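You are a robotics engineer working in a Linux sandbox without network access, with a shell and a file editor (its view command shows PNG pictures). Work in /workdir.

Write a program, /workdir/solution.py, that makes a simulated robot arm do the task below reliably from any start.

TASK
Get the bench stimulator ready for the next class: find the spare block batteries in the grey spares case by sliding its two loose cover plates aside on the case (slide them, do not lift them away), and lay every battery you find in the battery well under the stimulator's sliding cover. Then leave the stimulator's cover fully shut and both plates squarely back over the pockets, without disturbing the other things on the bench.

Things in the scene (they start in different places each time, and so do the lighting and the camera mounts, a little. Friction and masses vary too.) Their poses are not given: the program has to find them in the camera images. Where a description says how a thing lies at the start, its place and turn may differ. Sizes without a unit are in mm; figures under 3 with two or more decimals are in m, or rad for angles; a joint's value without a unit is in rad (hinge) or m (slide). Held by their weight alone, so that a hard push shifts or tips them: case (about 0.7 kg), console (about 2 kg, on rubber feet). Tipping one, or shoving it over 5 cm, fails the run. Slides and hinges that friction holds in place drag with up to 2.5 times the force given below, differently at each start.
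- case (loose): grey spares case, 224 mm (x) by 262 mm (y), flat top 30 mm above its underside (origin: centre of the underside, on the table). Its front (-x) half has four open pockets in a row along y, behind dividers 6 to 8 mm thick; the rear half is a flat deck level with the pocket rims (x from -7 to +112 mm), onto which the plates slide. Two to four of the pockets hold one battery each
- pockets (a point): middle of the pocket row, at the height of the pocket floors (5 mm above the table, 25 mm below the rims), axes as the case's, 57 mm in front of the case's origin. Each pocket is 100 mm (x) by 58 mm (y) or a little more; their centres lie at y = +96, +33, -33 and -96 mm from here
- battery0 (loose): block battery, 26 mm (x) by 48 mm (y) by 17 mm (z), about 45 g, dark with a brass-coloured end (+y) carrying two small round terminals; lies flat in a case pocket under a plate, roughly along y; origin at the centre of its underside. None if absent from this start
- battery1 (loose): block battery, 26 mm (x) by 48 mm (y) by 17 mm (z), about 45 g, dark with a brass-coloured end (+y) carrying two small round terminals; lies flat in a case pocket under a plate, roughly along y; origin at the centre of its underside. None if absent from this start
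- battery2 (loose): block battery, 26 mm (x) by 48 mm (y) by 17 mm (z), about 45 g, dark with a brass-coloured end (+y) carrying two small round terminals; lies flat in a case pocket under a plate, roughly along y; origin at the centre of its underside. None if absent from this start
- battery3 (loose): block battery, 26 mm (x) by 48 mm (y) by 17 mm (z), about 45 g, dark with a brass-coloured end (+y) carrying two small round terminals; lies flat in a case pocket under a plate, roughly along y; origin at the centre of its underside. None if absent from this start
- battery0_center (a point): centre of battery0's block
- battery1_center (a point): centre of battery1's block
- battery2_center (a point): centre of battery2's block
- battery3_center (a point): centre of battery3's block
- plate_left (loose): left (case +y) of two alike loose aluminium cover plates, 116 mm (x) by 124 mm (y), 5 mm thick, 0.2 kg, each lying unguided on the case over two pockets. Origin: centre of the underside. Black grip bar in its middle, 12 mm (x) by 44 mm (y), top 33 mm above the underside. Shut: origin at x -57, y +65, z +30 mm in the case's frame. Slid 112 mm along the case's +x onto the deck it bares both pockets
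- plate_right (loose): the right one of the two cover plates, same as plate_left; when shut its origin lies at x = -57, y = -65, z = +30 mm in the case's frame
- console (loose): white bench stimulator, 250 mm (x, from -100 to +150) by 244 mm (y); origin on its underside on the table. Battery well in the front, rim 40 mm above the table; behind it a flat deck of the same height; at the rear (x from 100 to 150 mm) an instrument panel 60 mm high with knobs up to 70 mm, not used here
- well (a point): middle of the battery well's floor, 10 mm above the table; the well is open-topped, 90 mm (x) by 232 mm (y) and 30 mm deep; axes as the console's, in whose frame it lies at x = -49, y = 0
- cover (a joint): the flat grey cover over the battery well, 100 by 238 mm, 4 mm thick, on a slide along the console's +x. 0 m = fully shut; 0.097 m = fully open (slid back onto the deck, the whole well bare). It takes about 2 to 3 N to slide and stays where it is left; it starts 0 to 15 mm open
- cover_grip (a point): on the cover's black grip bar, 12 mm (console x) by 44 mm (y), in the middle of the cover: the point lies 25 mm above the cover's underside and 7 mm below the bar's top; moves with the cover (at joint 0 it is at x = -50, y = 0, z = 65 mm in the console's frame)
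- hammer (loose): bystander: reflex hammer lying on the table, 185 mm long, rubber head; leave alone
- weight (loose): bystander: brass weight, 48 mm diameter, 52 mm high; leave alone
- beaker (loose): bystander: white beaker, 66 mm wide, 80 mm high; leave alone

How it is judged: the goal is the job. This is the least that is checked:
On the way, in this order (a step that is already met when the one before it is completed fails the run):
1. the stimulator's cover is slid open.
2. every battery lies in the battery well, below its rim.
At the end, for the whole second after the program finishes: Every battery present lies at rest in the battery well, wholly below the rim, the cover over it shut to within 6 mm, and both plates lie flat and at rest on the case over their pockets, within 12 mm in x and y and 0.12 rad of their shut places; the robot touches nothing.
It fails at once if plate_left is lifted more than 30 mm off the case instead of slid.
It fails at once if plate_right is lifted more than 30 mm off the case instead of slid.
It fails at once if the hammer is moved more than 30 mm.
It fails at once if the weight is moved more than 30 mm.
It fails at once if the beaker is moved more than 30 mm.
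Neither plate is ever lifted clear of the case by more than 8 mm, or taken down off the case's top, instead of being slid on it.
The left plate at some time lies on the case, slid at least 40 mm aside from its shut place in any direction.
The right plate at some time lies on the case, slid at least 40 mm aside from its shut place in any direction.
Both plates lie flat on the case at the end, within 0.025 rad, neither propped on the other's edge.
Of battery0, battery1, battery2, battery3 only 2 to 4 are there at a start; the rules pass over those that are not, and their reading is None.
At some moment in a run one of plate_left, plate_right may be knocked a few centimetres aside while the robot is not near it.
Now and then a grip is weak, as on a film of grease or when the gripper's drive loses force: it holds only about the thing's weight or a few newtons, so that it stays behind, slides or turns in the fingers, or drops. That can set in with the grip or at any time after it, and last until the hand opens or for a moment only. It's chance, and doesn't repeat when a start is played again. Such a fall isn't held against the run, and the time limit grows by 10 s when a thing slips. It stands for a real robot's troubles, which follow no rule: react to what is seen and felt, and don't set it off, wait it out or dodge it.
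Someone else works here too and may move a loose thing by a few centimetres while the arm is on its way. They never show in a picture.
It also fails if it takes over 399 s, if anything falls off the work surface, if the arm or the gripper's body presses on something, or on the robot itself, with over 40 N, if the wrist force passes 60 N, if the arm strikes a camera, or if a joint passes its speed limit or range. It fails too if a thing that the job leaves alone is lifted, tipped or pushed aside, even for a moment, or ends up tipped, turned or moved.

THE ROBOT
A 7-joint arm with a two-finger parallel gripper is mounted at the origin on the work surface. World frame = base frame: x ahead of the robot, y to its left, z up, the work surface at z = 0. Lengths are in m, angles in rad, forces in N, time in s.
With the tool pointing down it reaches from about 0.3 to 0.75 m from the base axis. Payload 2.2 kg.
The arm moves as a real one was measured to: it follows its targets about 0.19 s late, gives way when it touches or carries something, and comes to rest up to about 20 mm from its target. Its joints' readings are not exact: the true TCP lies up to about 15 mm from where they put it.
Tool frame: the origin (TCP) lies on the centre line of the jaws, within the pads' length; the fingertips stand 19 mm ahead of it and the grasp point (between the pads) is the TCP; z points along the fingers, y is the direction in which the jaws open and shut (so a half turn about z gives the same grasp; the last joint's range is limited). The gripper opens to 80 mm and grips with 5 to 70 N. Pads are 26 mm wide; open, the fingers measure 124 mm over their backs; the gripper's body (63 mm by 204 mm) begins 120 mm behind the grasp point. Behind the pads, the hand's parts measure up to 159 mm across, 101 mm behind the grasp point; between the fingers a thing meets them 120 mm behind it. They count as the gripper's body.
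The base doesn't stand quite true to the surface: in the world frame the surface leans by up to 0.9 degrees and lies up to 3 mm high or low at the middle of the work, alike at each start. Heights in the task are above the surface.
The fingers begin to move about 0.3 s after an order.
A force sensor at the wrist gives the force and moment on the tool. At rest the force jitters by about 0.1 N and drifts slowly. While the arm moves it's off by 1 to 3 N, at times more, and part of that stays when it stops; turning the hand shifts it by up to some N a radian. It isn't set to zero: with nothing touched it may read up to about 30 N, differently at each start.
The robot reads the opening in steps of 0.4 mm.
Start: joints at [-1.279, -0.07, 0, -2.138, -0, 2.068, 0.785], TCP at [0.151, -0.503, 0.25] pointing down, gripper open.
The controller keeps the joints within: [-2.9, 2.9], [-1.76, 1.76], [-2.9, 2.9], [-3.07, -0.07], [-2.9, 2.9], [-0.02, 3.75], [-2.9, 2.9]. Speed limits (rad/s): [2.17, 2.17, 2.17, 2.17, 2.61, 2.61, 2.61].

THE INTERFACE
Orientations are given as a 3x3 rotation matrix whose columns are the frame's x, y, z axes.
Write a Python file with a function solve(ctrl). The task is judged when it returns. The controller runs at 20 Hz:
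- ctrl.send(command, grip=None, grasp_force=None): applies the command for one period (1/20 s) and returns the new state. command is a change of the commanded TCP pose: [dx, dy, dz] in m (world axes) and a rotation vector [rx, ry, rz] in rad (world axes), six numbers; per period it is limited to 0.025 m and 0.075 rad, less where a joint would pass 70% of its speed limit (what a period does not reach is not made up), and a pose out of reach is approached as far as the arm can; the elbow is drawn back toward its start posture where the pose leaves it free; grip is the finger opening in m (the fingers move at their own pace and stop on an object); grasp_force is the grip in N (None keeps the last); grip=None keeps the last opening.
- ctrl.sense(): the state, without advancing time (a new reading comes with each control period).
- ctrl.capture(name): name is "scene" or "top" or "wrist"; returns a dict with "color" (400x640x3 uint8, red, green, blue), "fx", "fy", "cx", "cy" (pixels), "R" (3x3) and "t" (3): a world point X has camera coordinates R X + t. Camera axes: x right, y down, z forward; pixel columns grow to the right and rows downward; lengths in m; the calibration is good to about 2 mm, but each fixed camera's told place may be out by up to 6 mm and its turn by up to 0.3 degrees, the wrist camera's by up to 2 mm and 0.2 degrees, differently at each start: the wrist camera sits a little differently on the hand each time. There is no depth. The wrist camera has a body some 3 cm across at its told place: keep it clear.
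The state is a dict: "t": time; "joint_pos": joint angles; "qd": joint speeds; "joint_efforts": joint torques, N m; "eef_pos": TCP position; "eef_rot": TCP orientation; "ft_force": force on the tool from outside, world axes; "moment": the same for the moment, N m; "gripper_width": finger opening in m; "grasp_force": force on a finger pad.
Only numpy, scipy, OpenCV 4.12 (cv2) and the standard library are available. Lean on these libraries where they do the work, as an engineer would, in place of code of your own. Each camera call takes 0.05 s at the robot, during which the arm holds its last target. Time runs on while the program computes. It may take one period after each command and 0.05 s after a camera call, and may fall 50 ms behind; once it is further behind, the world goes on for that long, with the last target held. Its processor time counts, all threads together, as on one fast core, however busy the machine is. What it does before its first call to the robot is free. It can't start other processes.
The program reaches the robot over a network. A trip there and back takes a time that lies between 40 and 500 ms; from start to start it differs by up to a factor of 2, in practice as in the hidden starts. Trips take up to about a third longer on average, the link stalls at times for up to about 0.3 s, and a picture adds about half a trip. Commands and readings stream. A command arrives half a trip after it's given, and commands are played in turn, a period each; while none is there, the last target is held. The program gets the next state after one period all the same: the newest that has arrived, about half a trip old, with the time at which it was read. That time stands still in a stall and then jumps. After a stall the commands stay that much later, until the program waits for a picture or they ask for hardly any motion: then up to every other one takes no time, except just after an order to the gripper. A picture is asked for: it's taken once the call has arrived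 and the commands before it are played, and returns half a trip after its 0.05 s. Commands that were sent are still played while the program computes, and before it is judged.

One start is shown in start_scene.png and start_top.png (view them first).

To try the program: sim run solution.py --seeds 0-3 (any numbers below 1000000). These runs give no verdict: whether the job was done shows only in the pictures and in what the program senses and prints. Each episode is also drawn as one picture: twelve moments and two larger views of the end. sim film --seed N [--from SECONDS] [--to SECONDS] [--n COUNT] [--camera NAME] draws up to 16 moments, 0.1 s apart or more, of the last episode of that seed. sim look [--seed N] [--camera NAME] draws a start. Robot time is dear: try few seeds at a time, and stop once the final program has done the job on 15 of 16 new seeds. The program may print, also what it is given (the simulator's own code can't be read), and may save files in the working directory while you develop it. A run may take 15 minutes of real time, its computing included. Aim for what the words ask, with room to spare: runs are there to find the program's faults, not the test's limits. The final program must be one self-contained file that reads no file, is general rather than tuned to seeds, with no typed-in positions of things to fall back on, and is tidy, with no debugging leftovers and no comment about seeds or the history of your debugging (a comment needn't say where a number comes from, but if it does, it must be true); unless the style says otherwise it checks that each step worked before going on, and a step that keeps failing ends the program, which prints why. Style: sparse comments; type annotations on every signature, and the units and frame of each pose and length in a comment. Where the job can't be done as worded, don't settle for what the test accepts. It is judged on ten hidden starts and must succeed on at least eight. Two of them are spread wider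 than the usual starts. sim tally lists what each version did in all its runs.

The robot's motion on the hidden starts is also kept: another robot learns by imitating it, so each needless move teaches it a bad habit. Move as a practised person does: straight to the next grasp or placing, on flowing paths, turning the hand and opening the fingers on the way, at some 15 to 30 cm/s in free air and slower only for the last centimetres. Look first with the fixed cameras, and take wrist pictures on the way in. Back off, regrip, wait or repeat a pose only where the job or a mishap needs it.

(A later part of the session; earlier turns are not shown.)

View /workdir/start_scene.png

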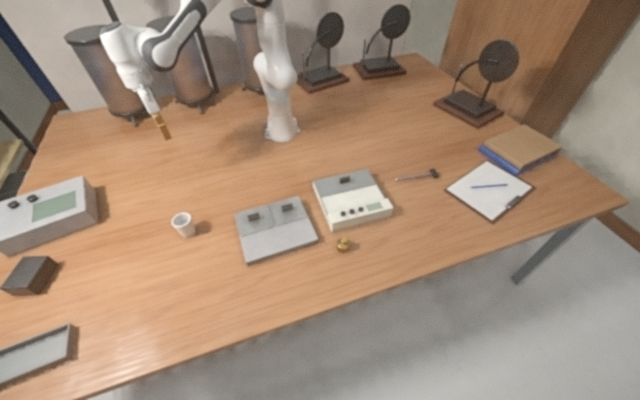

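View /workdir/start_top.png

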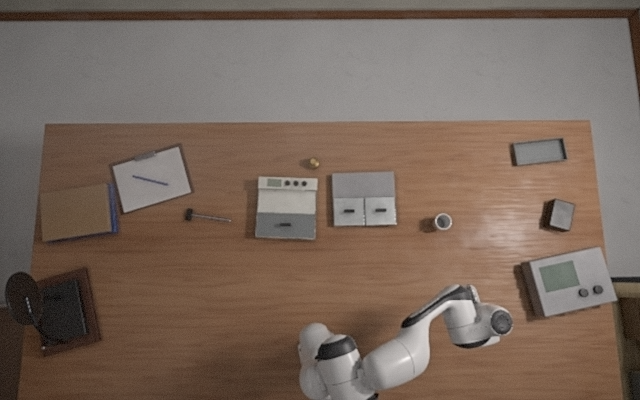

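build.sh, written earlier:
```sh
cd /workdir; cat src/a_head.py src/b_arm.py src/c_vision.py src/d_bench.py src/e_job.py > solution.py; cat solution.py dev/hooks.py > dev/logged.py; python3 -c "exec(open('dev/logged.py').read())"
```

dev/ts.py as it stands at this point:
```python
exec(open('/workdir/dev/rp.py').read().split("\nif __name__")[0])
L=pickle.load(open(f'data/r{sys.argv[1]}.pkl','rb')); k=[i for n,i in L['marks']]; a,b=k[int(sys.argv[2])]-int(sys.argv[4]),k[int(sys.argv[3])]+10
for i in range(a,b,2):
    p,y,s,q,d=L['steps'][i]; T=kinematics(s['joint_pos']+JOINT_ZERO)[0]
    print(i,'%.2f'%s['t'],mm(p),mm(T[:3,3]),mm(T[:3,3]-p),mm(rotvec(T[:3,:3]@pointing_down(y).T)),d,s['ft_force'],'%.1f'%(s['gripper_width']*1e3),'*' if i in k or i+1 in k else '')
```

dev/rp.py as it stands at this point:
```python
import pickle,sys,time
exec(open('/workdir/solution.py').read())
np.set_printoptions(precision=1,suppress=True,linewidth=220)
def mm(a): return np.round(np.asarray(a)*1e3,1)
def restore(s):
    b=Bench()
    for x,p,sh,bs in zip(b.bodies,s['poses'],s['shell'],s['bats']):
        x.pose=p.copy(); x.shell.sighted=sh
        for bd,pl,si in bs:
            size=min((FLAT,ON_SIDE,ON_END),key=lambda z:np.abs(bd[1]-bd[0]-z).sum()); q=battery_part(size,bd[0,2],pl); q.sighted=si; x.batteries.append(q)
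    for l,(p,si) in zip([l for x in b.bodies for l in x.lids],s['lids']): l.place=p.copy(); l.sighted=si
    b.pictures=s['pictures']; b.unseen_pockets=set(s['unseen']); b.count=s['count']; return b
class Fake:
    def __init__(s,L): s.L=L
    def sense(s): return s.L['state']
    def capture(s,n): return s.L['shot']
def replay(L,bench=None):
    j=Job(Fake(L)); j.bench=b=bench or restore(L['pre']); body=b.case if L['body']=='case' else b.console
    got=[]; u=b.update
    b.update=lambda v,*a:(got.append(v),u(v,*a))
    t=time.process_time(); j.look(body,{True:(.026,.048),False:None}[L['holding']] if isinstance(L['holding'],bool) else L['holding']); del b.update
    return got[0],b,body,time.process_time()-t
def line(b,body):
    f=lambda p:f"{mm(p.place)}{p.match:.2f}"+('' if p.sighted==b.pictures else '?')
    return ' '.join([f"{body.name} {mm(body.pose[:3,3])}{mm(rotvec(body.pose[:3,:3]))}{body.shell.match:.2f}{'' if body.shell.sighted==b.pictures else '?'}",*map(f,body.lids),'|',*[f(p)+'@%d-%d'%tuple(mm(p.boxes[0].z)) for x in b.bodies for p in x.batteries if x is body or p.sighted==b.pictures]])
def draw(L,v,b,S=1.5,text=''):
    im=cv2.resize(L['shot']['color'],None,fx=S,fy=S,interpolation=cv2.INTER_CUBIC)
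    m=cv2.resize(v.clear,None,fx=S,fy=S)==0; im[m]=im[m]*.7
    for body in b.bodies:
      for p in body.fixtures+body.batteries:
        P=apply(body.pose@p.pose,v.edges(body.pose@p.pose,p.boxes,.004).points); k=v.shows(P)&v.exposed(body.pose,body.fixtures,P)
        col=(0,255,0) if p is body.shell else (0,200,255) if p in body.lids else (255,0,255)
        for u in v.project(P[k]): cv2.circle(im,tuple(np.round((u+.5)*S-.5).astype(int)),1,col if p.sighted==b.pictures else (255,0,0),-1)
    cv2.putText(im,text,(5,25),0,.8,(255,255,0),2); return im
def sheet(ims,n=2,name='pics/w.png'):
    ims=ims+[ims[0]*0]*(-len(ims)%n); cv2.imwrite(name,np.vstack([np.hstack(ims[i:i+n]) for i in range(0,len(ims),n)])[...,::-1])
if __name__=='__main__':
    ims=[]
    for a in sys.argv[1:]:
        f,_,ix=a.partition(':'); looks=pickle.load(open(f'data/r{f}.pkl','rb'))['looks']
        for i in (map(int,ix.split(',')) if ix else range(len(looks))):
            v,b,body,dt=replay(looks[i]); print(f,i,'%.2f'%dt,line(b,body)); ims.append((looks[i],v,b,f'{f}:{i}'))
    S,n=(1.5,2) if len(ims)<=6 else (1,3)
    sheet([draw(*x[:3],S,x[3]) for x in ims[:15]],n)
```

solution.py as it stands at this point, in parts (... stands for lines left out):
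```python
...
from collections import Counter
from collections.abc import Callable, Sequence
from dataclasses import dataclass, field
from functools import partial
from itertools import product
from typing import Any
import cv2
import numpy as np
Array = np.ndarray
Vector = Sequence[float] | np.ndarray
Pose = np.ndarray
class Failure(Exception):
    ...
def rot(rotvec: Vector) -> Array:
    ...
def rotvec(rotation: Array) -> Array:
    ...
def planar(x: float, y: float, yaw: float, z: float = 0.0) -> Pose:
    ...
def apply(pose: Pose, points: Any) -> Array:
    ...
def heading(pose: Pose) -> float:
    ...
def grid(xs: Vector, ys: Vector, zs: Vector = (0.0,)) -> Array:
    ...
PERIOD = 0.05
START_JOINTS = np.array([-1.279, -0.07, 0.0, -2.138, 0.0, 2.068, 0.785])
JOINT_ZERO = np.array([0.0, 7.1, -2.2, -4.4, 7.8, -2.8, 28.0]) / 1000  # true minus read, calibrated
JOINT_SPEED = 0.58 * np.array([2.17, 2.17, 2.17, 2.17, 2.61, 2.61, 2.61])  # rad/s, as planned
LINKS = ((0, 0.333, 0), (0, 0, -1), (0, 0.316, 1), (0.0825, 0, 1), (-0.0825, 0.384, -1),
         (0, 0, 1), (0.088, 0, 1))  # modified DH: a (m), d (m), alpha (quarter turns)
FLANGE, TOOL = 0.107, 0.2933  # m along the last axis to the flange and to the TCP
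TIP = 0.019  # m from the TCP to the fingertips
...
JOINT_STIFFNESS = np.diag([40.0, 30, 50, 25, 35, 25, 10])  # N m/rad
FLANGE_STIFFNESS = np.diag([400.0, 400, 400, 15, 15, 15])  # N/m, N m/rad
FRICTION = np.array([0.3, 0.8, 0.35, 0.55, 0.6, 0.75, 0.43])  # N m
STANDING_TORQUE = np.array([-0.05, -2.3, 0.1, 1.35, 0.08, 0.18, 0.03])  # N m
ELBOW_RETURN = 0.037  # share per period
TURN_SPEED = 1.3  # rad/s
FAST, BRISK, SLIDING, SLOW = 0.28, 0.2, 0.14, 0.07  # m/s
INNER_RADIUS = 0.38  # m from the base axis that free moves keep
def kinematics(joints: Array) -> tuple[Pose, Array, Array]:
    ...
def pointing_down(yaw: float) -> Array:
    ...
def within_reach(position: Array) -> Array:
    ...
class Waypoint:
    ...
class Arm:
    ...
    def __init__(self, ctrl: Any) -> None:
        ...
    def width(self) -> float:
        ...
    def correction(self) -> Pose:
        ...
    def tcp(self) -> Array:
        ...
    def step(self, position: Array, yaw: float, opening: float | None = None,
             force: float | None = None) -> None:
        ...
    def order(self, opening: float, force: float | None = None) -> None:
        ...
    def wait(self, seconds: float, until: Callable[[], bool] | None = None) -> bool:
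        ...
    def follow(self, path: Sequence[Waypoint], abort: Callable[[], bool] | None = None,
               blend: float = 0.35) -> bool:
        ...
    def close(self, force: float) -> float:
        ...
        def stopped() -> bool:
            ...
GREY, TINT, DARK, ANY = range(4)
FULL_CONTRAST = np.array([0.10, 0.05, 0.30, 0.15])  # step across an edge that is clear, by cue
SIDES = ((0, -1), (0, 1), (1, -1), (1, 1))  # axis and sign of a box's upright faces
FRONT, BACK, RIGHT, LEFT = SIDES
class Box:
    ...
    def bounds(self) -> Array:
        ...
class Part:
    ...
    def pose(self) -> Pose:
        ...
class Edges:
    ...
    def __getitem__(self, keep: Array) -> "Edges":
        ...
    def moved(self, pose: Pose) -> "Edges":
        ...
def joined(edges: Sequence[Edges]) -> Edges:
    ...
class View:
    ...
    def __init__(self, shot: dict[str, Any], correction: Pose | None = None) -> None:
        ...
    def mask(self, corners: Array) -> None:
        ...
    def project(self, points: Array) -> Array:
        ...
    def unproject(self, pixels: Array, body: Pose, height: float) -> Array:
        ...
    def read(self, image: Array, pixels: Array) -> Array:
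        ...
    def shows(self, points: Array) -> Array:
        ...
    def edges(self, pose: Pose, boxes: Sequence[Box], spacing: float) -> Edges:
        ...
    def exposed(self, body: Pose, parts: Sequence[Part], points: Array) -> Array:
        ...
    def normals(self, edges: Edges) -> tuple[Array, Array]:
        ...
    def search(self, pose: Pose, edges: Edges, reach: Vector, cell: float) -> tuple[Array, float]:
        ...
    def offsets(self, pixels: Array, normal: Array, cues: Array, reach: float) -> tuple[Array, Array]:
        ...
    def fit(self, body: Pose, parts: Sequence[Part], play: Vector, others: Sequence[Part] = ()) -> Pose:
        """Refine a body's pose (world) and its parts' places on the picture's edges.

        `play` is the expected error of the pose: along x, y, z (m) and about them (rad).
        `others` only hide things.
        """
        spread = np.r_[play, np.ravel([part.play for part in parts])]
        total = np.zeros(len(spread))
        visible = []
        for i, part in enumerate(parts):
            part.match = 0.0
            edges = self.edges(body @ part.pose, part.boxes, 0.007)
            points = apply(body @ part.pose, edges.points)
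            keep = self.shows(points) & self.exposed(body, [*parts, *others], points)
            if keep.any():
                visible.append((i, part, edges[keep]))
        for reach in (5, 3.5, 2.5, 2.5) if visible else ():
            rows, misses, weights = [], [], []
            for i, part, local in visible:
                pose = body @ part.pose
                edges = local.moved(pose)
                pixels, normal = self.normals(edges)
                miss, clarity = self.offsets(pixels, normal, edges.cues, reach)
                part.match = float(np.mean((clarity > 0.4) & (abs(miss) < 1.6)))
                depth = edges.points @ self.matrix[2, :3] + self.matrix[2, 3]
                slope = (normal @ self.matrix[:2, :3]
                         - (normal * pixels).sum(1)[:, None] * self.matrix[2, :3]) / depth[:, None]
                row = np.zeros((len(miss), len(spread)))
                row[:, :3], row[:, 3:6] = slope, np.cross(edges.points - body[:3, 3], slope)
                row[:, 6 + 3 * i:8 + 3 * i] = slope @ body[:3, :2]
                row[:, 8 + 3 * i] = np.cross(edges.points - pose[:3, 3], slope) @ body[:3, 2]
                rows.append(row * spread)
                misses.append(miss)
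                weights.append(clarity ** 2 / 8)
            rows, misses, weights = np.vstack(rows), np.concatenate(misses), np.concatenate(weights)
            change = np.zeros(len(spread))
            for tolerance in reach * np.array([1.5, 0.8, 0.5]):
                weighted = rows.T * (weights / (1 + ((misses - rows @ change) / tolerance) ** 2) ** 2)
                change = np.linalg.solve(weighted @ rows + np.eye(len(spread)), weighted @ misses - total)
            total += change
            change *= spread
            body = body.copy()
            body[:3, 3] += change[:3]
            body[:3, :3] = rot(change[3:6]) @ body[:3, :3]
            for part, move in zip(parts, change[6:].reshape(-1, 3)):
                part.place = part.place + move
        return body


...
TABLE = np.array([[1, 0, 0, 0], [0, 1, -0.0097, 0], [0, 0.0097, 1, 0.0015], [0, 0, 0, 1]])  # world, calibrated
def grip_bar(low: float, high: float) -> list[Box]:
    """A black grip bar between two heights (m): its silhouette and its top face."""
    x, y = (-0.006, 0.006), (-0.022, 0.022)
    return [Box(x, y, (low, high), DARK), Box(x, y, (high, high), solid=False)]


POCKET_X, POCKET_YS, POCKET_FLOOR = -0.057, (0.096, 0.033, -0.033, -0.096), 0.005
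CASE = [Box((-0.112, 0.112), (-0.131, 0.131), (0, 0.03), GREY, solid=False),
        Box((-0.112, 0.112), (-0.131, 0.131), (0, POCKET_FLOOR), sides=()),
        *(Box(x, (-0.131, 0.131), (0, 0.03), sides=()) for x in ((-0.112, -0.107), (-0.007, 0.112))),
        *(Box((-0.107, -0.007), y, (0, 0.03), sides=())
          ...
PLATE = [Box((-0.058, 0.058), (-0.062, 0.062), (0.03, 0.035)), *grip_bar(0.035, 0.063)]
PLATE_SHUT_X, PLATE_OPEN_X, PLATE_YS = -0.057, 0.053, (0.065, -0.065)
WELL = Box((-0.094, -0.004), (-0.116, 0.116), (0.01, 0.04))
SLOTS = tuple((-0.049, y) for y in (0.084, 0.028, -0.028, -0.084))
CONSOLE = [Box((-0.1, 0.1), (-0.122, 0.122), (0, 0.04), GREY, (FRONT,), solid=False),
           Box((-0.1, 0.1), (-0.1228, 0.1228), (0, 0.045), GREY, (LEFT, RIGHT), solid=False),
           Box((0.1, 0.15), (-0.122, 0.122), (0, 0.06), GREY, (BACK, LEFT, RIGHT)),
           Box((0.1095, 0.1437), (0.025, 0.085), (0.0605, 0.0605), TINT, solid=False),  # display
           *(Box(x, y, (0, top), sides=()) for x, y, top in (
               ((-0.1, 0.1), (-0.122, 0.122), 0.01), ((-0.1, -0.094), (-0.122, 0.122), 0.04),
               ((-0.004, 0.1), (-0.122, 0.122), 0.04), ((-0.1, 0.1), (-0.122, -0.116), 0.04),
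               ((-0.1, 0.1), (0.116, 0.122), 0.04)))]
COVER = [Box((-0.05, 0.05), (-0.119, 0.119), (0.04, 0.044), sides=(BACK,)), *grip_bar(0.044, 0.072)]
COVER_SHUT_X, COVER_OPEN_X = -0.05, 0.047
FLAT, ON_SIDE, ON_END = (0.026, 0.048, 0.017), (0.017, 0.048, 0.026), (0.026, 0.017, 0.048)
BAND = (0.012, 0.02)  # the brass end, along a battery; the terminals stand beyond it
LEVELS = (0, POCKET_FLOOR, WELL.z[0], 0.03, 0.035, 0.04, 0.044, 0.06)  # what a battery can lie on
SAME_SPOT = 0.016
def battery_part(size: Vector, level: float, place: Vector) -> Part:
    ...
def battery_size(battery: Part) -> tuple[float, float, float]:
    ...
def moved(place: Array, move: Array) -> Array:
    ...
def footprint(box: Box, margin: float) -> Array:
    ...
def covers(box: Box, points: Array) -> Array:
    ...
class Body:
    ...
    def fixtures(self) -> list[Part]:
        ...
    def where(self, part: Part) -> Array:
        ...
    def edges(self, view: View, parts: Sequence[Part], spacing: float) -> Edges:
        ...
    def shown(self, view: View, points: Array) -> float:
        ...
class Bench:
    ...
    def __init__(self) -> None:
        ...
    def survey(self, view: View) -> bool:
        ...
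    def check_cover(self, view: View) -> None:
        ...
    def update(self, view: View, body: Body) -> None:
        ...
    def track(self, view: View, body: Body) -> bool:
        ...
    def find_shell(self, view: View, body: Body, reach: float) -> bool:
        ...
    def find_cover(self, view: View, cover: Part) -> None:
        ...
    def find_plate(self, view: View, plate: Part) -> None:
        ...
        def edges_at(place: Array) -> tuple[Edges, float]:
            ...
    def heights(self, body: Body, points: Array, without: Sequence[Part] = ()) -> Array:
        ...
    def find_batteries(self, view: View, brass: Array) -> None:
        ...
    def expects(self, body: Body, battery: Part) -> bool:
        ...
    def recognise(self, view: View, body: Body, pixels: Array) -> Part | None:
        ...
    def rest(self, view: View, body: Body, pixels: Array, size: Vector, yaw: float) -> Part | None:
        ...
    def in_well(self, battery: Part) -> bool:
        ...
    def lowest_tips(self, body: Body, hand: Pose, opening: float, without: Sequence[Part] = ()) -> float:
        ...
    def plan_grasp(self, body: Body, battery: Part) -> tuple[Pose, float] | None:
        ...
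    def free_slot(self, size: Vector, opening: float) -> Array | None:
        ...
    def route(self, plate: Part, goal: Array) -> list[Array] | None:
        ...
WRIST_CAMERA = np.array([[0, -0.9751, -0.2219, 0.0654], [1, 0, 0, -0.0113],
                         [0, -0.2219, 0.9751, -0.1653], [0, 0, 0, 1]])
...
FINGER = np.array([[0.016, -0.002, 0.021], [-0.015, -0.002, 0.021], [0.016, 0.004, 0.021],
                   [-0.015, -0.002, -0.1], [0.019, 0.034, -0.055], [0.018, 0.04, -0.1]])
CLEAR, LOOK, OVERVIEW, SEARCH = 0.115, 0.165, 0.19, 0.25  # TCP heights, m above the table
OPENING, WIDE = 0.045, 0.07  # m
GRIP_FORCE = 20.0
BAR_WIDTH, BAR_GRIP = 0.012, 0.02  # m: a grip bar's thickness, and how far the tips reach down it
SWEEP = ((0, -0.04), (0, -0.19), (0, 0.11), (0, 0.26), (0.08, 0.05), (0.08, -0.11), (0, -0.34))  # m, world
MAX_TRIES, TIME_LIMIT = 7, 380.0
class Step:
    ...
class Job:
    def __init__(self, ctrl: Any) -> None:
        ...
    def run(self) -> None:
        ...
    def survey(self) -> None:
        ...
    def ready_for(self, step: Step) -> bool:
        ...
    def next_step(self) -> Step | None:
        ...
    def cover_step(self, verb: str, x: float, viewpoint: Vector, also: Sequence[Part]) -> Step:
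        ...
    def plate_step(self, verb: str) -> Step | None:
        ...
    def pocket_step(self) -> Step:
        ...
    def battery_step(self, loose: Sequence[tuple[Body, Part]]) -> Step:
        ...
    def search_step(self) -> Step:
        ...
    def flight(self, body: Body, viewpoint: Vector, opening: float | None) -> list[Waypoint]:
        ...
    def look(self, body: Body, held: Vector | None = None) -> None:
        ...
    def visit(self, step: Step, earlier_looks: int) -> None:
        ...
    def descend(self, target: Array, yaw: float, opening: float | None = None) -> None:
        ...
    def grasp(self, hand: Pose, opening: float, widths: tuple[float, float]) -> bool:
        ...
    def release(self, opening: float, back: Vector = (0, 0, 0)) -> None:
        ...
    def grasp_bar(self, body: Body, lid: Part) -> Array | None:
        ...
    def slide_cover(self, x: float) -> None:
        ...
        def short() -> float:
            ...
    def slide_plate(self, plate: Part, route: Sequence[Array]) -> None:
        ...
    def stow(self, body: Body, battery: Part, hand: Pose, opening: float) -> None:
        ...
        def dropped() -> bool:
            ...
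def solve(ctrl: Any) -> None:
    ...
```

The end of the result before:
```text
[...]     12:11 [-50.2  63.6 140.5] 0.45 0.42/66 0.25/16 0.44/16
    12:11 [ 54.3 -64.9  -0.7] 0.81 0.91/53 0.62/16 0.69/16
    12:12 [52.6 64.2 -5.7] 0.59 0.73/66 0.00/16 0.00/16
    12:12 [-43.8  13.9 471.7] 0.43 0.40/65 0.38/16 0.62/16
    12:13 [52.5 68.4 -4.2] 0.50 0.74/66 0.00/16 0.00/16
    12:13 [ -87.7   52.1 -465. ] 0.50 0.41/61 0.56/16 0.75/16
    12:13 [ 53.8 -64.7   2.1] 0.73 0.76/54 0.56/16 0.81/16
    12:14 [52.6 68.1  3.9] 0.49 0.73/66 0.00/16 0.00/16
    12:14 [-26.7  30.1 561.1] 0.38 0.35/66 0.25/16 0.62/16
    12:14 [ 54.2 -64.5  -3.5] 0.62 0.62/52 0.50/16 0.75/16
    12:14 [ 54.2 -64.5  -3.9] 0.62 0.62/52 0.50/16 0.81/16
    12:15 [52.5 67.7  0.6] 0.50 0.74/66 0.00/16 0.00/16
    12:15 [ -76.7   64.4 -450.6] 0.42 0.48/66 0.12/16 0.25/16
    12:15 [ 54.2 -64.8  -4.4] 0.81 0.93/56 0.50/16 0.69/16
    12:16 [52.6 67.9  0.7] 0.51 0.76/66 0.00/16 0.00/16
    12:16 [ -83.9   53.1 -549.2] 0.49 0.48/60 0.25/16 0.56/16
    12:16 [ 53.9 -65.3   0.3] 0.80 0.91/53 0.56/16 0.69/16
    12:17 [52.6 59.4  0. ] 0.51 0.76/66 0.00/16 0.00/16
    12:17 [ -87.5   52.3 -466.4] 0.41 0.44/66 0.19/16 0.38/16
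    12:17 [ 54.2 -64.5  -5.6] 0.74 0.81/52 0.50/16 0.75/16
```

```bash
cd /workdir && export OMP_NUM_THREADS=1 && cat > dev/zm.py <<'E'
exec(open('/workdir/dev/rp.py').read().split("\nif __name__")[0])
ims=[]
for a in sys.argv[1:]:
    f,i,k=a.split(':'); L=pickle.load(open(f'data/r{f}.pkl','rb'))['looks'][int(i)]
    got=[]; fit0=View.fit
    def fit(s,body,parts,play,others=()):
        r=fit0(s,body,parts,play,others)
        if parts[0].boxes is PLATE: got.append(parts[0])
        return r
    View.fit=fit; v,b,body,dt=replay(L); View.fit=fit0
    p=max((g for g in got if (g.place[1]>0)==(k=='l')),key=lambda g:g.match); pose=body.pose@p.pose
    c=v.project(apply(pose,[0,0,.045])); S=3.5; W=640
    M=np.array([[S,0,W/2-S*c[0]],[0,S,W/2-S*c[1]]]); im=cv2.warpAffine(L['shot']['color'],M,(W,W),flags=cv2.INTER_CUBIC)
    for box,col in zip(PLATE,((0,255,0),(255,0,0),(0,200,255))):
        for u in v.project(apply(pose,v.edges(pose,[box],.005).points)): cv2.circle(im,tuple(np.round(M@[*u,1]).astype(int)),1,col,-1)
    cv2.putText(im,a+' %.2f'%p.match,(5,25),0,.8,(255,255,0),2); ims.append(im)
sheet(ims,3)
E
python3 dev/zm.py 11:5:r 11:10:l 12:7:r 11:1:r 10:11:r 12:14:r
```

View /workdir/pics/w.png

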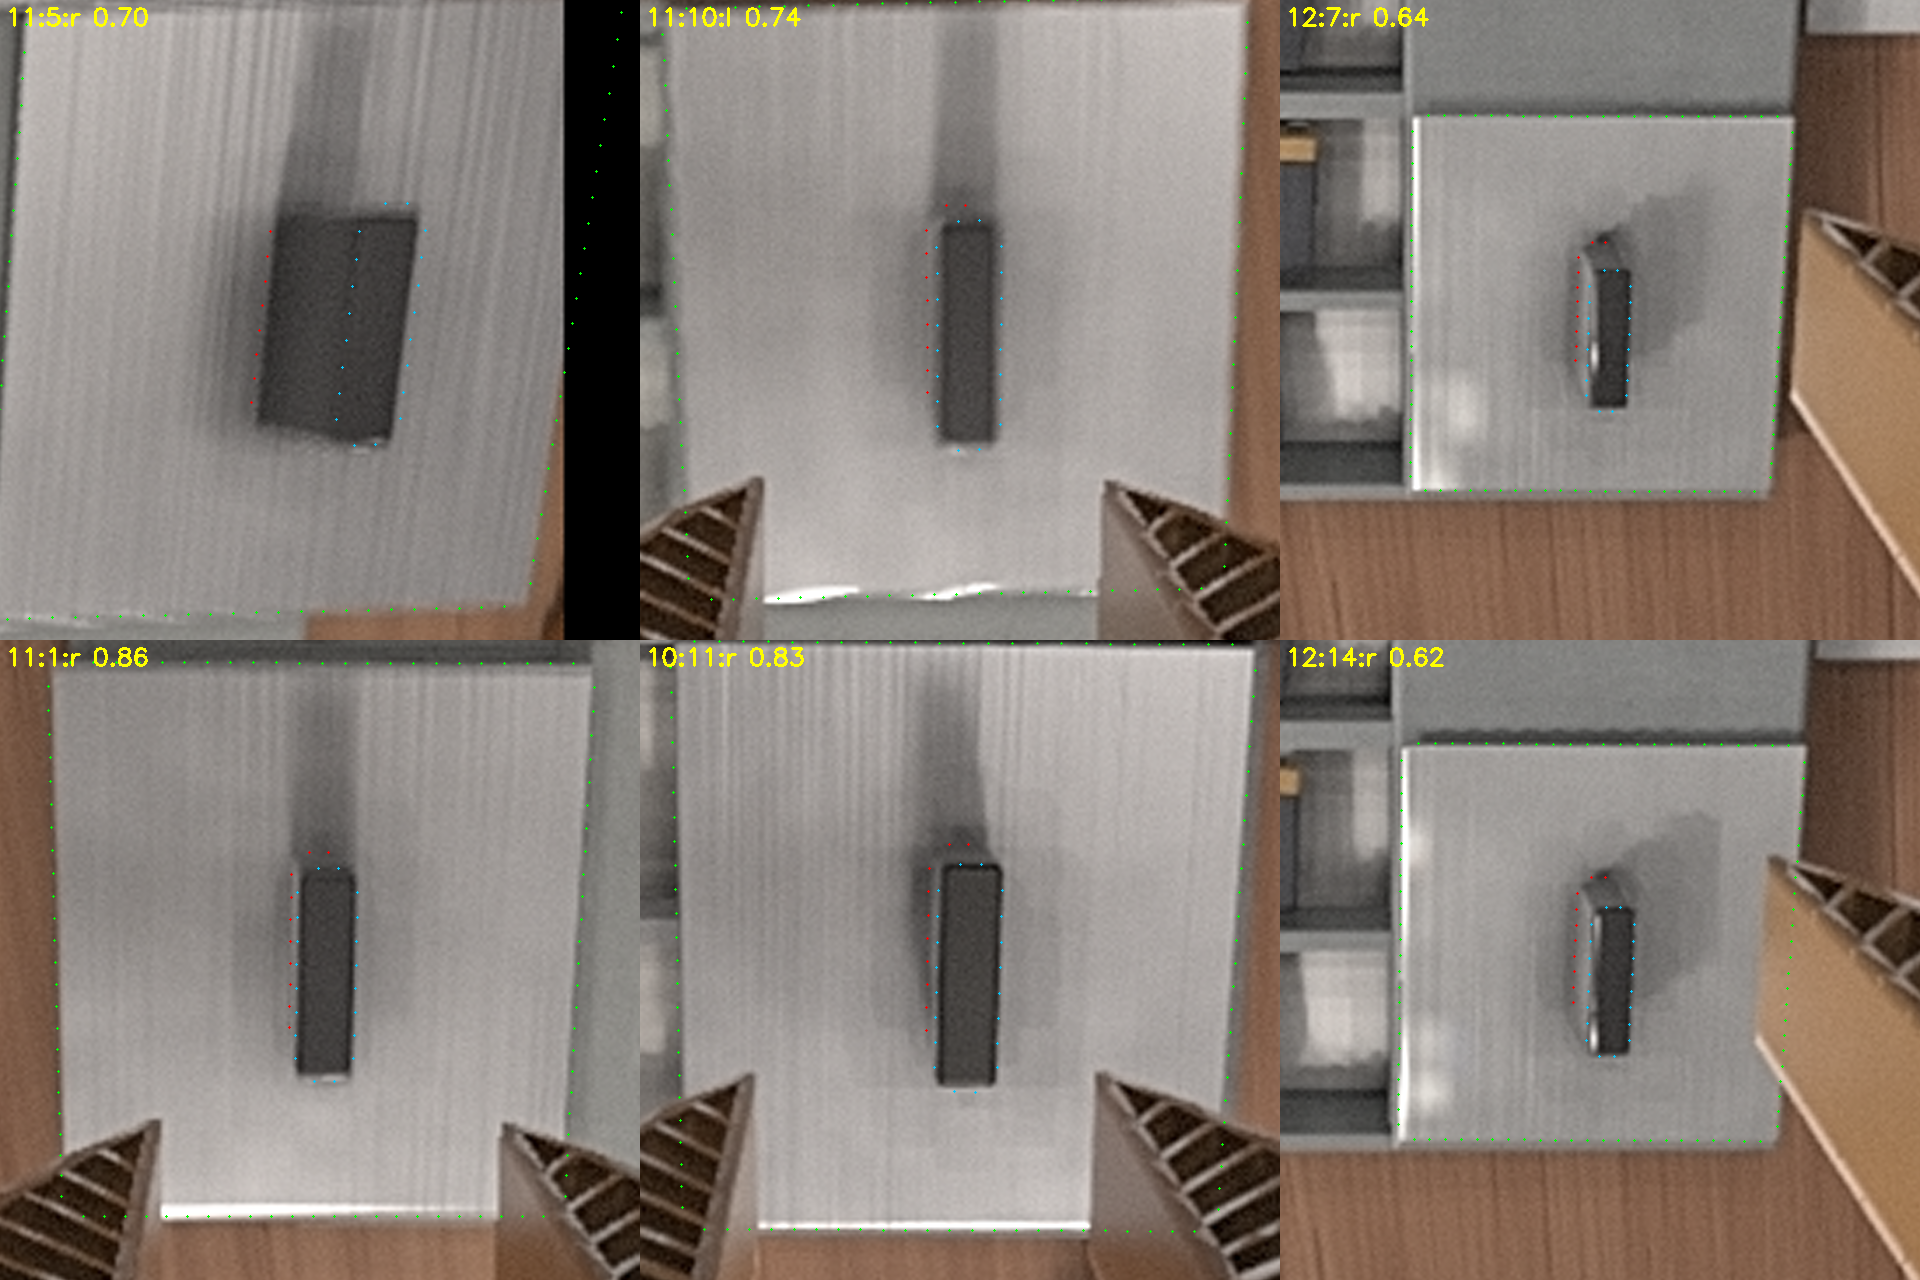

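```bash
cd /workdir && export OMP_NUM_THREADS=1 && python3 - <<'E'
exec(open('dev/ed.py').read())
sub(B,'''its silhouette and its top face."""
    x, y = (-0.006, 0.006), (-0.022, 0.022)''','''its silhouette and its top face, inside the bevels."""
    x, y = (-0.0053, 0.0053), (-0.0212, 0.0212)''')
sub(V,"(abs(miss) < 1.6)","(abs(miss) < 2.2)")
E
bash dev/build.sh; cat > dev/pm.py <<'E'
exec(open('/workdir/dev/rp.py').read().split("\nif __name__")[0])
fit0=View.fit
def fit(s,body,parts,play,others=()):
    r=fit0(s,body,parts,play,others); p=parts[0]
    if p.boxes is PLATE or p.boxes is COVER:
        out=[]
        for box in p.boxes:
            e=s.edges(r@p.pose,[box],.007); P=apply(r@p.pose,e.points); k=s.shows(P)&s.exposed(r,[p],P)
            if not k.any(): out.append('  -   '); continue
            e=e[k].moved(r@p.pose); px,n=s.normals(e); m,c=s.offsets(px,n,e.cues,2.5); out.append('%.2f/%d'%(np.mean((c>.4)&(abs(m)<2.2)),k.sum()))
        bar=apply(r@p.pose,grid((-.002,.002),np.linspace(-.016,.016,5),[p.boxes[1].z[1]])); top=apply(r@p.pose,grid(np.linspace(-.045,.045,6),np.linspace(-.05,.05,6),[p.boxes[0].z[1]]))
        lb,lt=(s.read(s.light,s.project(x)[None])[0][s.shows(x)] for x in (bar,top))
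        d=np.median(lt)-np.percentile(lb,80) if len(lb) and len(lt) else np.nan
        if p.match<.88 or not d>.6: print('   ','P' if p.boxes is PLATE else 'C',cur,mm(p.place),'%.2f'%p.match,*out,'dark %.2f'%d,len(lb))
    return r
View.fit=fit
for f in sys.argv[1:]:
    for i,L in enumerate(pickle.load(open(f'data/r{f}.pkl','rb'))['looks']):
        cur=f'{f}:{i}'
        replay(L)
E
python3 dev/pm.py 2 3 6 7 8 9 10 11 12
```

```text
    C 2:0 [-43.9   0.    0. ] 1.00 1.00/19 1.00/16 1.00/16 dark 0.36 10
    P 2:5 [51.3 65.2 16.7] 1.00 1.00/22   -      -    dark nan 0
    C 2:6 [48.6  0.   0. ] 1.00 1.00/21 1.00/8 1.00/7 dark 0.42 4
    P 2:7 [ 49.6 -68.1   0.3] 1.00 1.00/22   -      -    dark nan 0
    C 2:8 [48.5  0.   0. ] 1.00 1.00/29 1.00/16 1.00/16 dark 0.46 10
    C 2:9 [48.5  0.   0. ] 0.98 1.00/25 0.94/16 1.00/16 dark 0.47 10
    C 2:10 [49.3  0.   0. ] 0.96 1.00/20 0.88/16 1.00/16 dark 0.40 10
    P 2:11 [ 52.5 -66.6  -5.6] 0.26 0.43/49 0.00/16 0.00/16 dark -0.13 10
    C 2:12 [-49.4   0.    0. ] 1.00 1.00/24 1.00/16 1.00/16 dark 0.37 10
    C 2:14 [48.9  0.   0. ] 0.90 0.95/20 0.88/16 0.88/16 dark 0.36 10
    C 2:14 [48.9  0.   0. ] 0.90 0.95/20 0.88/16 0.88/16 dark 0.36 10
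    C 3:0 [-37.8   0.    0. ] 0.95 1.00/23 0.88/16 0.94/16 dark 0.56 10
    P 3:4 [ 54.7 -62.9  16.1] 1.00 1.00/46 1.00/2   -    dark nan 0
    P 3:6 [ 52.8  69.4 -44. ] 0.63 0.58/33 0.71/7 0.67/6 dark 0.67 4
    C 3:7 [48.  0.  0.] 1.00 1.00/25 1.00/15 1.00/15 dark 0.46 10
    P 3:8 [ 50.1 -69.4  10.9] 0.83 0.81/16   -      -    dark nan 0
    C 3:9 [48.  0.  0.] 1.00 1.00/23 1.00/16 1.00/16 dark 0.41 10
    P 3:10 [ 53.5  80.  -37.1] 1.00 1.00/24   -      -    dark nan 0
    P 3:10 [ 52.4 -67.2  -2.3] 0.41 0.46/50 0.00/16 0.62/16 dark -0.02 10
    P 3:10 [ 53.1  79.9 -37.6] 1.00 1.00/24   -      -    dark nan 0
    C 3:11 [48.  0.  0.] 1.00 1.00/25 1.00/16 1.00/16 dark 0.46 10
    C 3:12 [48.2  0.   0. ] 1.00 1.00/23 1.00/16 1.00/16 dark 0.33 10
    C 3:13 [48.3  0.   0. ] 0.87 0.77/22 0.88/16 0.94/16 dark 0.49 10
    C 6:0 [-36.   0.   0.] 0.98 1.00/22 0.94/16 1.00/16 dark 0.55 10
    P 6:3 [ 54.2 -66.7  -1.7] 1.00 1.00/18 1.00/10 1.00/10 dark 0.58 7
    P 6:5 [51.3 61.3 -5.1] 1.00 1.00/24   -      -    dark nan 0
    C 6:6 [47.9  0.   0. ] 0.97 1.00/22 1.00/9 1.00/8 dark 0.15 5
    P 6:7 [ 50.9  57.3 -15.5] 0.55 0.79/61 0.00/16 0.19/16 dark -0.14 10
    P 6:7 [ 52.2 -66.8  -8.7] 1.00 1.00/24   -      -    dark nan 0
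    P 6:7 [ 52.1 -66.8  -8.8] 1.00 1.00/24   -      -    dark nan 0
    C 6:8 [47.7  0.   0. ] 1.00 1.00/29 1.00/16 1.00/16 dark 0.30 10
    C 6:9 [47.3  0.   0. ] 0.95 0.84/25 1.00/16 1.00/16 dark 0.37 10
    C 7:0 [-38.1   0.    0. ] 1.00 1.00/24 1.00/16 1.00/16 dark 0.41 10
    P 7:3 [ 52.3 -66.    4.8] 1.00 1.00/47   -      -    dark nan 0
    P 7:5 [ 52.3  68.1 -18. ] 0.61 0.85/34 0.00/8 0.14/7 dark -0.32 4
    P 7:5 [-48.6  50.4 -28.4] 0.67 0.59/37 0.50/16 0.94/16 dark 0.54 10
    P 7:6 [ 51.3  67.6 -16.4] 0.59 0.89/35 0.00/10 0.11/9 dark -0.26 6
    P 7:6 [-44.2  50.4 -27.8] 0.65 0.54/37 0.69/16 0.88/16 dark 0.54 10
    P 7:7 [ 50.4 -73.9  19.6] 0.98 0.90/21 1.00/14 1.00/14 dark 0.42 10
    P 7:7 [ 50.4 -74.1  20.3] 0.96 0.90/21 1.00/14 1.00/14 dark 0.42 10
    C 7:9 [48.3  0.   0. ] 1.00 1.00/24 1.00/14 1.00/13 dark 0.35 8
    C 7:11 [48.4  0.   0. ] 1.00 1.00/28 1.00/16 1.00/16 dark 0.41 10
    P 7:12 [52.8 64.9 12.4] 0.97 1.00/28 0.50/2   -    dark nan 0
    C 7:13 [48.2  0.   0. ] 1.00 1.00/22 1.00/16 1.00/16 dark 0.34 10
    C 7:14 [48.4  0.   0. ] 1.00 1.00/22 1.00/16 1.00/16 dark 0.34 10
    P 7:16 [-54.   63.3   7.2] 0.93 1.00/36 0.73/11 0.90/10 dark 0.25 6
    P 7:17 [ 51.3 -69.1  23.8] 1.00 1.00/17   -      -    dark nan 0
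    P 7:18 [-52.8  63.5   3.7] 1.00 1.00/20   -      -    dark nan 0
    C 8:0 [-41.9   0.    0. ] 0.95 1.00/24 0.88/16 0.94/16 dark 0.57 10
    P 8:2 [ 52.1 -65.   -5. ] 1.00 1.00/14   -      -    dark nan 0
    P 8:3 [53.6 74.7 19.2] 0.77 0.71/52 0.79/14 1.00/14 dark 0.98 10
    P 8:3 [ 58.5 -67.   17.4] 0.61 0.74/19 0.50/10 0.45/11 dark -0.02 9
    P 8:3 [-10.2 -59.2 363.8] 0.52 0.54/50 0.50/16 0.69/16 dark -0.11 10
    P 8:3 [ 58.5 -67.   17.4] 0.61 0.74/19 0.50/10 0.45/11 dark -0.02 9
    P 8:3 [-10.2 -59.2 363.8] 0.52 0.54/50 0.50/16 0.69/16 dark -0.11 10
    P 8:4 [54.8 81.7 15.7] 1.00 1.00/28 1.00/2   -    dark nan 0
    P 8:4 [ 60.4 -65.2  31.8] 0.57 0.66/62 0.38/16 0.44/16 dark 0.02 10
    P 8:4 [54.8 81.6 15.6] 1.00 1.00/28 1.00/2   -    dark nan 0
    P 8:8 [ 59.  -42.1  30.8] 1.00 1.00/27 1.00/1   -    dark nan 0
    C 8:10 [47.4  0.   0. ] 0.98 1.00/28 0.94/16 1.00/16 dark 0.51 10
    P 8:11 [ 59.1 -43.   30.6] 1.00 1.00/27 1.00/1   -    dark nan 0
    C 8:12 [47.5  0.   0. ] 0.97 1.00/26 0.94/16 0.94/16 dark 0.55 10
    C 8:13 [47.5  0.   0. ] 0.98 1.00/23 0.94/16 1.00/16 dark 0.59 10
    C 8:13 [47.5  0.   0. ] 0.98 1.00/23 0.94/16 1.00/16 dark 0.59 10
    C 9:0 [-37.5   0.    0. ] 0.94 1.00/34 0.75/16 1.00/16 dark 0.45 10
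    P 9:1 [-56.7  65.  -15.5] 0.97 1.00/48 0.88/16 1.00/16 dark 0.45 10
    P 9:1 [-53.8 -64.8 -18.9] 1.00 1.00/20 1.00/16 1.00/16 dark 0.54 10
    P 9:2 [-54.5 -64.6  -2.5] 0.97 1.00/47 0.88/16 1.00/16 dark 0.49 10
    P 9:3 [ 53.1 -63.1   0.5] 1.00 1.00/48   -      -    dark nan 0
    P 9:5 [ 57.2  66.4 -11.7] 0.90 1.00/34 0.38/8 1.00/7 dark 0.57 4
    C 9:6 [48.1  0.   0. ] 1.00 1.00/24 1.00/14 1.00/14 dark 0.46 10
    P 9:7 [ 50.9 -65.1 -20.3] 0.37 0.44/32 0.00/5 0.25/4 dark -0.03 2
    P 9:7 [ -58.7  -37.1 -142.2] 0.59 0.50/46 0.56/16 0.50/16 dark 0.32 10
    P 9:7 [ 50.4 -68.2 -29.8] 0.33 0.38/32 0.00/4 0.00/3 dark -0.04 2
    P 9:7 [ -58.7  -37.1 -141.1] 0.55 0.57/46 0.56/16 0.56/16 dark 0.31 10
    P 9:8 [ 50.5 -67.7 -29.9] 0.38 0.43/42 0.00/3 0.00/2 dark nan 0
    P 9:8 [ 25.5 -46.  -86.3] 0.86 0.90/49 0.38/8 1.00/7 dark 0.61 4
    P 9:8 [ 25.  -46.1 -85.6] 0.86 0.92/49 0.38/8 1.00/7 dark 0.60 4
    P 9:9 [ 51.1 -67.  -29.1] 0.46 0.55/40 0.00/3 0.00/2 dark nan 0
    P 9:9 [-99.8 -32.3 -93.5] 0.55 0.60/53 0.14/14 0.85/13 dark 0.07 8
    C 9:10 [48.4  0.   0. ] 0.98 0.96/28 1.00/16 1.00/16 dark 0.37 10
    P 9:11 [ 55.   76.1 -91.2] 1.00 1.00/25   -      -    dark nan 0
    P 9:11 [ 51.4 -67.1 -12.1] 0.35 0.46/54 0.06/16 0.25/16 dark 0.04 10
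    P 9:11 [ 54.6  76.  -91.4] 1.00 1.00/25   -      -    dark nan 0
    C 9:12 [48.5  0.   0. ] 1.00 1.00/22 1.00/16 1.00/16 dark 0.26 10
    C 9:13 [48.7  0.   0. ] 1.00 1.00/22 1.00/16 1.00/16 dark 0.39 10
    P 9:14 [ 54.   72.6 -89.4] 0.88 0.97/39 0.46/13 1.00/12 dark 0.65 8
    P 9:14 [ 42.4 -51.1 -75.7] 0.90 1.00/45 0.50/16 1.00/16 dark 0.48 10
    P 9:15 [ 53.8  74.9 -84.8] 0.96 1.00/49 0.81/16 1.00/16 dark 0.48 10
    P 9:16 [-54.9  60.2  -1.2] 0.97 0.95/66 1.00/16 1.00/16 dark 0.56 10
    P 9:16 [-54.4 -69.8  -3.3] 1.00 1.00/48 1.00/16 1.00/16 dark 0.53 10
    C 10:0 [-42.5   0.    0. ] 0.98 1.00/21 0.94/16 1.00/16 dark 0.44 10
    P 10:2 [ 50.2 -65.   -3. ] 1.00 1.00/14   -      -    dark nan 0
    P 10:5 [45.  58.6  3.6] 1.00 1.00/24   -      -    dark nan 0
    C 10:6 [48.6  0.   0. ] 1.00 1.00/21 1.00/8 1.00/7 dark 0.56 4
    P 10:7 [ 49.3  62.8 -39.4] 0.66 0.80/41 0.21/14 0.64/14 dark -0.18 10
    C 10:10 [48.5  0.   0. ] 1.00 1.00/25 1.00/16 1.00/16 dark 0.59 10
    P 10:12 [-53.  -62.7  -1.2] 1.00 1.00/17   -      -    dark nan 0
    C 11:0 [-38.8   0.    0. ] 0.96 1.00/22 0.94/16 0.94/16 dark 0.37 10
    P 11:2 [ 53.4 -65.   -7.5] 1.00 1.00/14   -      -    dark nan 0
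    P 11:5 [55.3 66.2  9.7] 1.00 1.00/22   -      -    dark nan 0
    P 11:5 [ 49.8 -66.9  -0.9] 0.45 0.66/65 0.00/16 0.06/16 dark -0.03 10
    P 11:5 [55.3 66.2  9.6] 1.00 1.00/22   -      -    dark nan 0
    P 11:6 [55.5 68.1 41.4] 1.00 1.00/28 1.00/2   -    dark nan 0
    P 11:6 [ 52.  -67.5  -4.7] 0.42 0.62/66 0.00/16 0.00/16 dark -0.06 10
    P 11:6 [55.5 68.1 41.4] 1.00 1.00/28 1.00/2   -    dark nan 0
    C 11:7 [48.8  0.   0. ] 0.86 1.00/21 0.62/8 0.71/7 dark 0.40 4
    C 11:8 [47.  0.  0.] 0.98 1.00/24 0.93/15 1.00/15 dark 0.36 10
    P 11:11 [-53.7 -66.9   2.9] 0.87 0.78/50 1.00/16 1.00/16 dark 0.80 10
    C 12:0 [-38.   0.   0.] 0.89 0.91/22 0.75/16 1.00/16 dark 0.46 10
    C 12:1 [-37.8   0.    0. ] 0.94 0.95/22 0.88/16 1.00/16 dark 0.42 10
    P 12:4 [50.  67.4 -3. ] 0.45 0.65/66 0.00/16 0.00/16 dark -0.03 10
    P 12:4 [-90.3  48.1  84.3] 0.56 0.56/66 0.38/16 0.62/16 dark -0.08 10
    P 12:4 [ 53.  -65.2  -3.6] 0.89 0.89/47   -      -    dark nan 0
    P 12:5 [51.4 63.   2.1] 0.51 0.76/66 0.00/16 0.00/16 dark -0.02 10
    P 12:5 [-52.8  87.1  -1.1] 0.59 0.62/66 0.50/16 0.56/16 dark 0.29 10
    P 12:5 [ 53.9 -64.6  -2.4] 0.70 0.70/46 0.38/13 1.00/11 dark 0.93 8
    P 12:5 [ 53.9 -64.5  -1.4] 0.69 0.70/46 0.46/13 1.00/11 dark 0.93 8
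    P 12:6 [52.7 67.3  0.5] 0.51 0.76/66 0.00/16 0.00/16 dark -0.02 10
    P 12:6 [ -74.6    8.1 -550.1] 0.57 0.59/66 0.25/16 0.56/16 dark -0.28 10
    P 12:7 [52.5 67.8 -0.9] 0.51 0.76/66 0.00/16 0.00/16 dark -0.02 10
    P 12:7 [-92.1  63.4 569.8] 0.61 0.62/66 0.38/16 0.75/16 dark -0.26 10
    P 12:7 [ 54.1 -65.7  -2. ] 0.74 0.75/55 0.50/16 1.00/16 dark 0.89 10
    P 12:8 [53.  67.7  0.2] 0.51 0.76/66 0.00/16 0.00/16 dark -0.02 10
    P 12:8 [ -87.8   52.2 -460.5] 0.65 0.59/66 0.50/16 0.81/16 dark 0.10 10
    P 12:8 [ 54.9 -65.2  -2. ] 0.85 0.91/53 0.50/16 1.00/16 dark 0.93 10
    P 12:9 [52.7 67.4 -0. ] 0.51 0.76/66 0.00/16 0.00/16 dark -0.02 10
    P 12:9 [ -75.5   64.3 -559.2] 0.49 0.54/63 0.19/16 0.75/16 dark -0.15 10
    P 12:10 [52.4 67.8 -0.1] 0.51 0.76/66 0.00/16 0.00/16 dark -0.02 10
    P 12:10 [-97.7  29.  376.9] 0.61 0.59/56 0.50/16 0.81/16 dark -0.19 10
    P 12:10 [ 53.9 -65.4  -1.7] 0.87 0.94/53 0.50/16 0.94/16 dark 0.89 10
    P 12:11 [52.9 68.  -0.4] 0.51 0.76/66 0.00/16 0.00/16 dark -0.02 10
    P 12:11 [ -91.6   63.9 -371.7] 0.46 0.44/66 0.25/16 0.56/16 dark -0.13 10
    P 12:11 [ 54.9 -64.9  -1.2] 0.86 0.91/53 0.62/16 0.94/16 dark 0.92 10
    P 12:12 [52.6 64.2 -5.8] 0.61 0.76/66 0.00/16 0.00/16 dark -0.02 10
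    P 12:12 [-91.4  27.5 473.7] 0.53 0.56/66 0.25/16 0.81/16 dark 0.05 10
    P 12:13 [52.5 68.4 -4.6] 0.51 0.76/66 0.00/16 0.00/16 dark -0.02 10
    P 12:13 [-96.8  31.6 400. ] 0.66 0.63/54 0.50/16 0.75/16 dark -0.11 10
    P 12:13 [ 54.4 -64.7   2.5] 0.78 0.76/54 0.62/16 1.00/16 dark 0.89 10
    P 12:14 [52.6 68.1  3.8] 0.51 0.76/66 0.00/16 0.00/16 dark -0.02 10
    P 12:14 [ -38.5   13.5 -565.6] 0.42 0.43/63 0.31/16 0.69/16 dark -0.05 10
    P 12:14 [ 54.7 -64.7   1.8] 0.69 0.67/52 0.50/16 1.00/16 dark 0.96 10
    P 12:14 [ 54.7 -64.7   1.3] 0.71 0.67/52 0.50/16 1.00/16 dark 0.96 10
    P 12:15 [52.7 67.7 -1. ] 0.51 0.76/66 0.00/16 0.00/16 dark -0.01 10
    P 12:15 [-56.    4.2 171.3] 0.64 0.71/65 0.25/16 0.62/16 dark -0.28 10
    P 12:15 [ 54.7 -64.8  -0.4] 0.85 0.95/56 0.50/16 0.94/16 dark 0.92 10
    P 12:16 [52.6 67.9  0.7] 0.51 0.76/66 0.00/16 0.00/16 dark -0.02 10
    P 12:16 [-32.   86.5 124.4] 0.44 0.42/66 0.44/16 0.44/16 dark 0.36 10
    P 12:16 [ 54.3 -65.3   0.5] 0.86 0.91/53 0.56/16 1.00/16 dark 0.90 10
    P 12:17 [52.6 59.4  0. ] 0.51 0.76/66 0.00/16 0.00/16 dark -0.02 10
    P 12:17 [-51.4  13.  576. ] 0.48 0.52/60 0.25/16 0.62/16 dark 0.08 10
    P 12:17 [ 54.9 -64.5   1.5] 0.85 0.90/52 0.50/16 1.00/16 dark 0.92 10
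```

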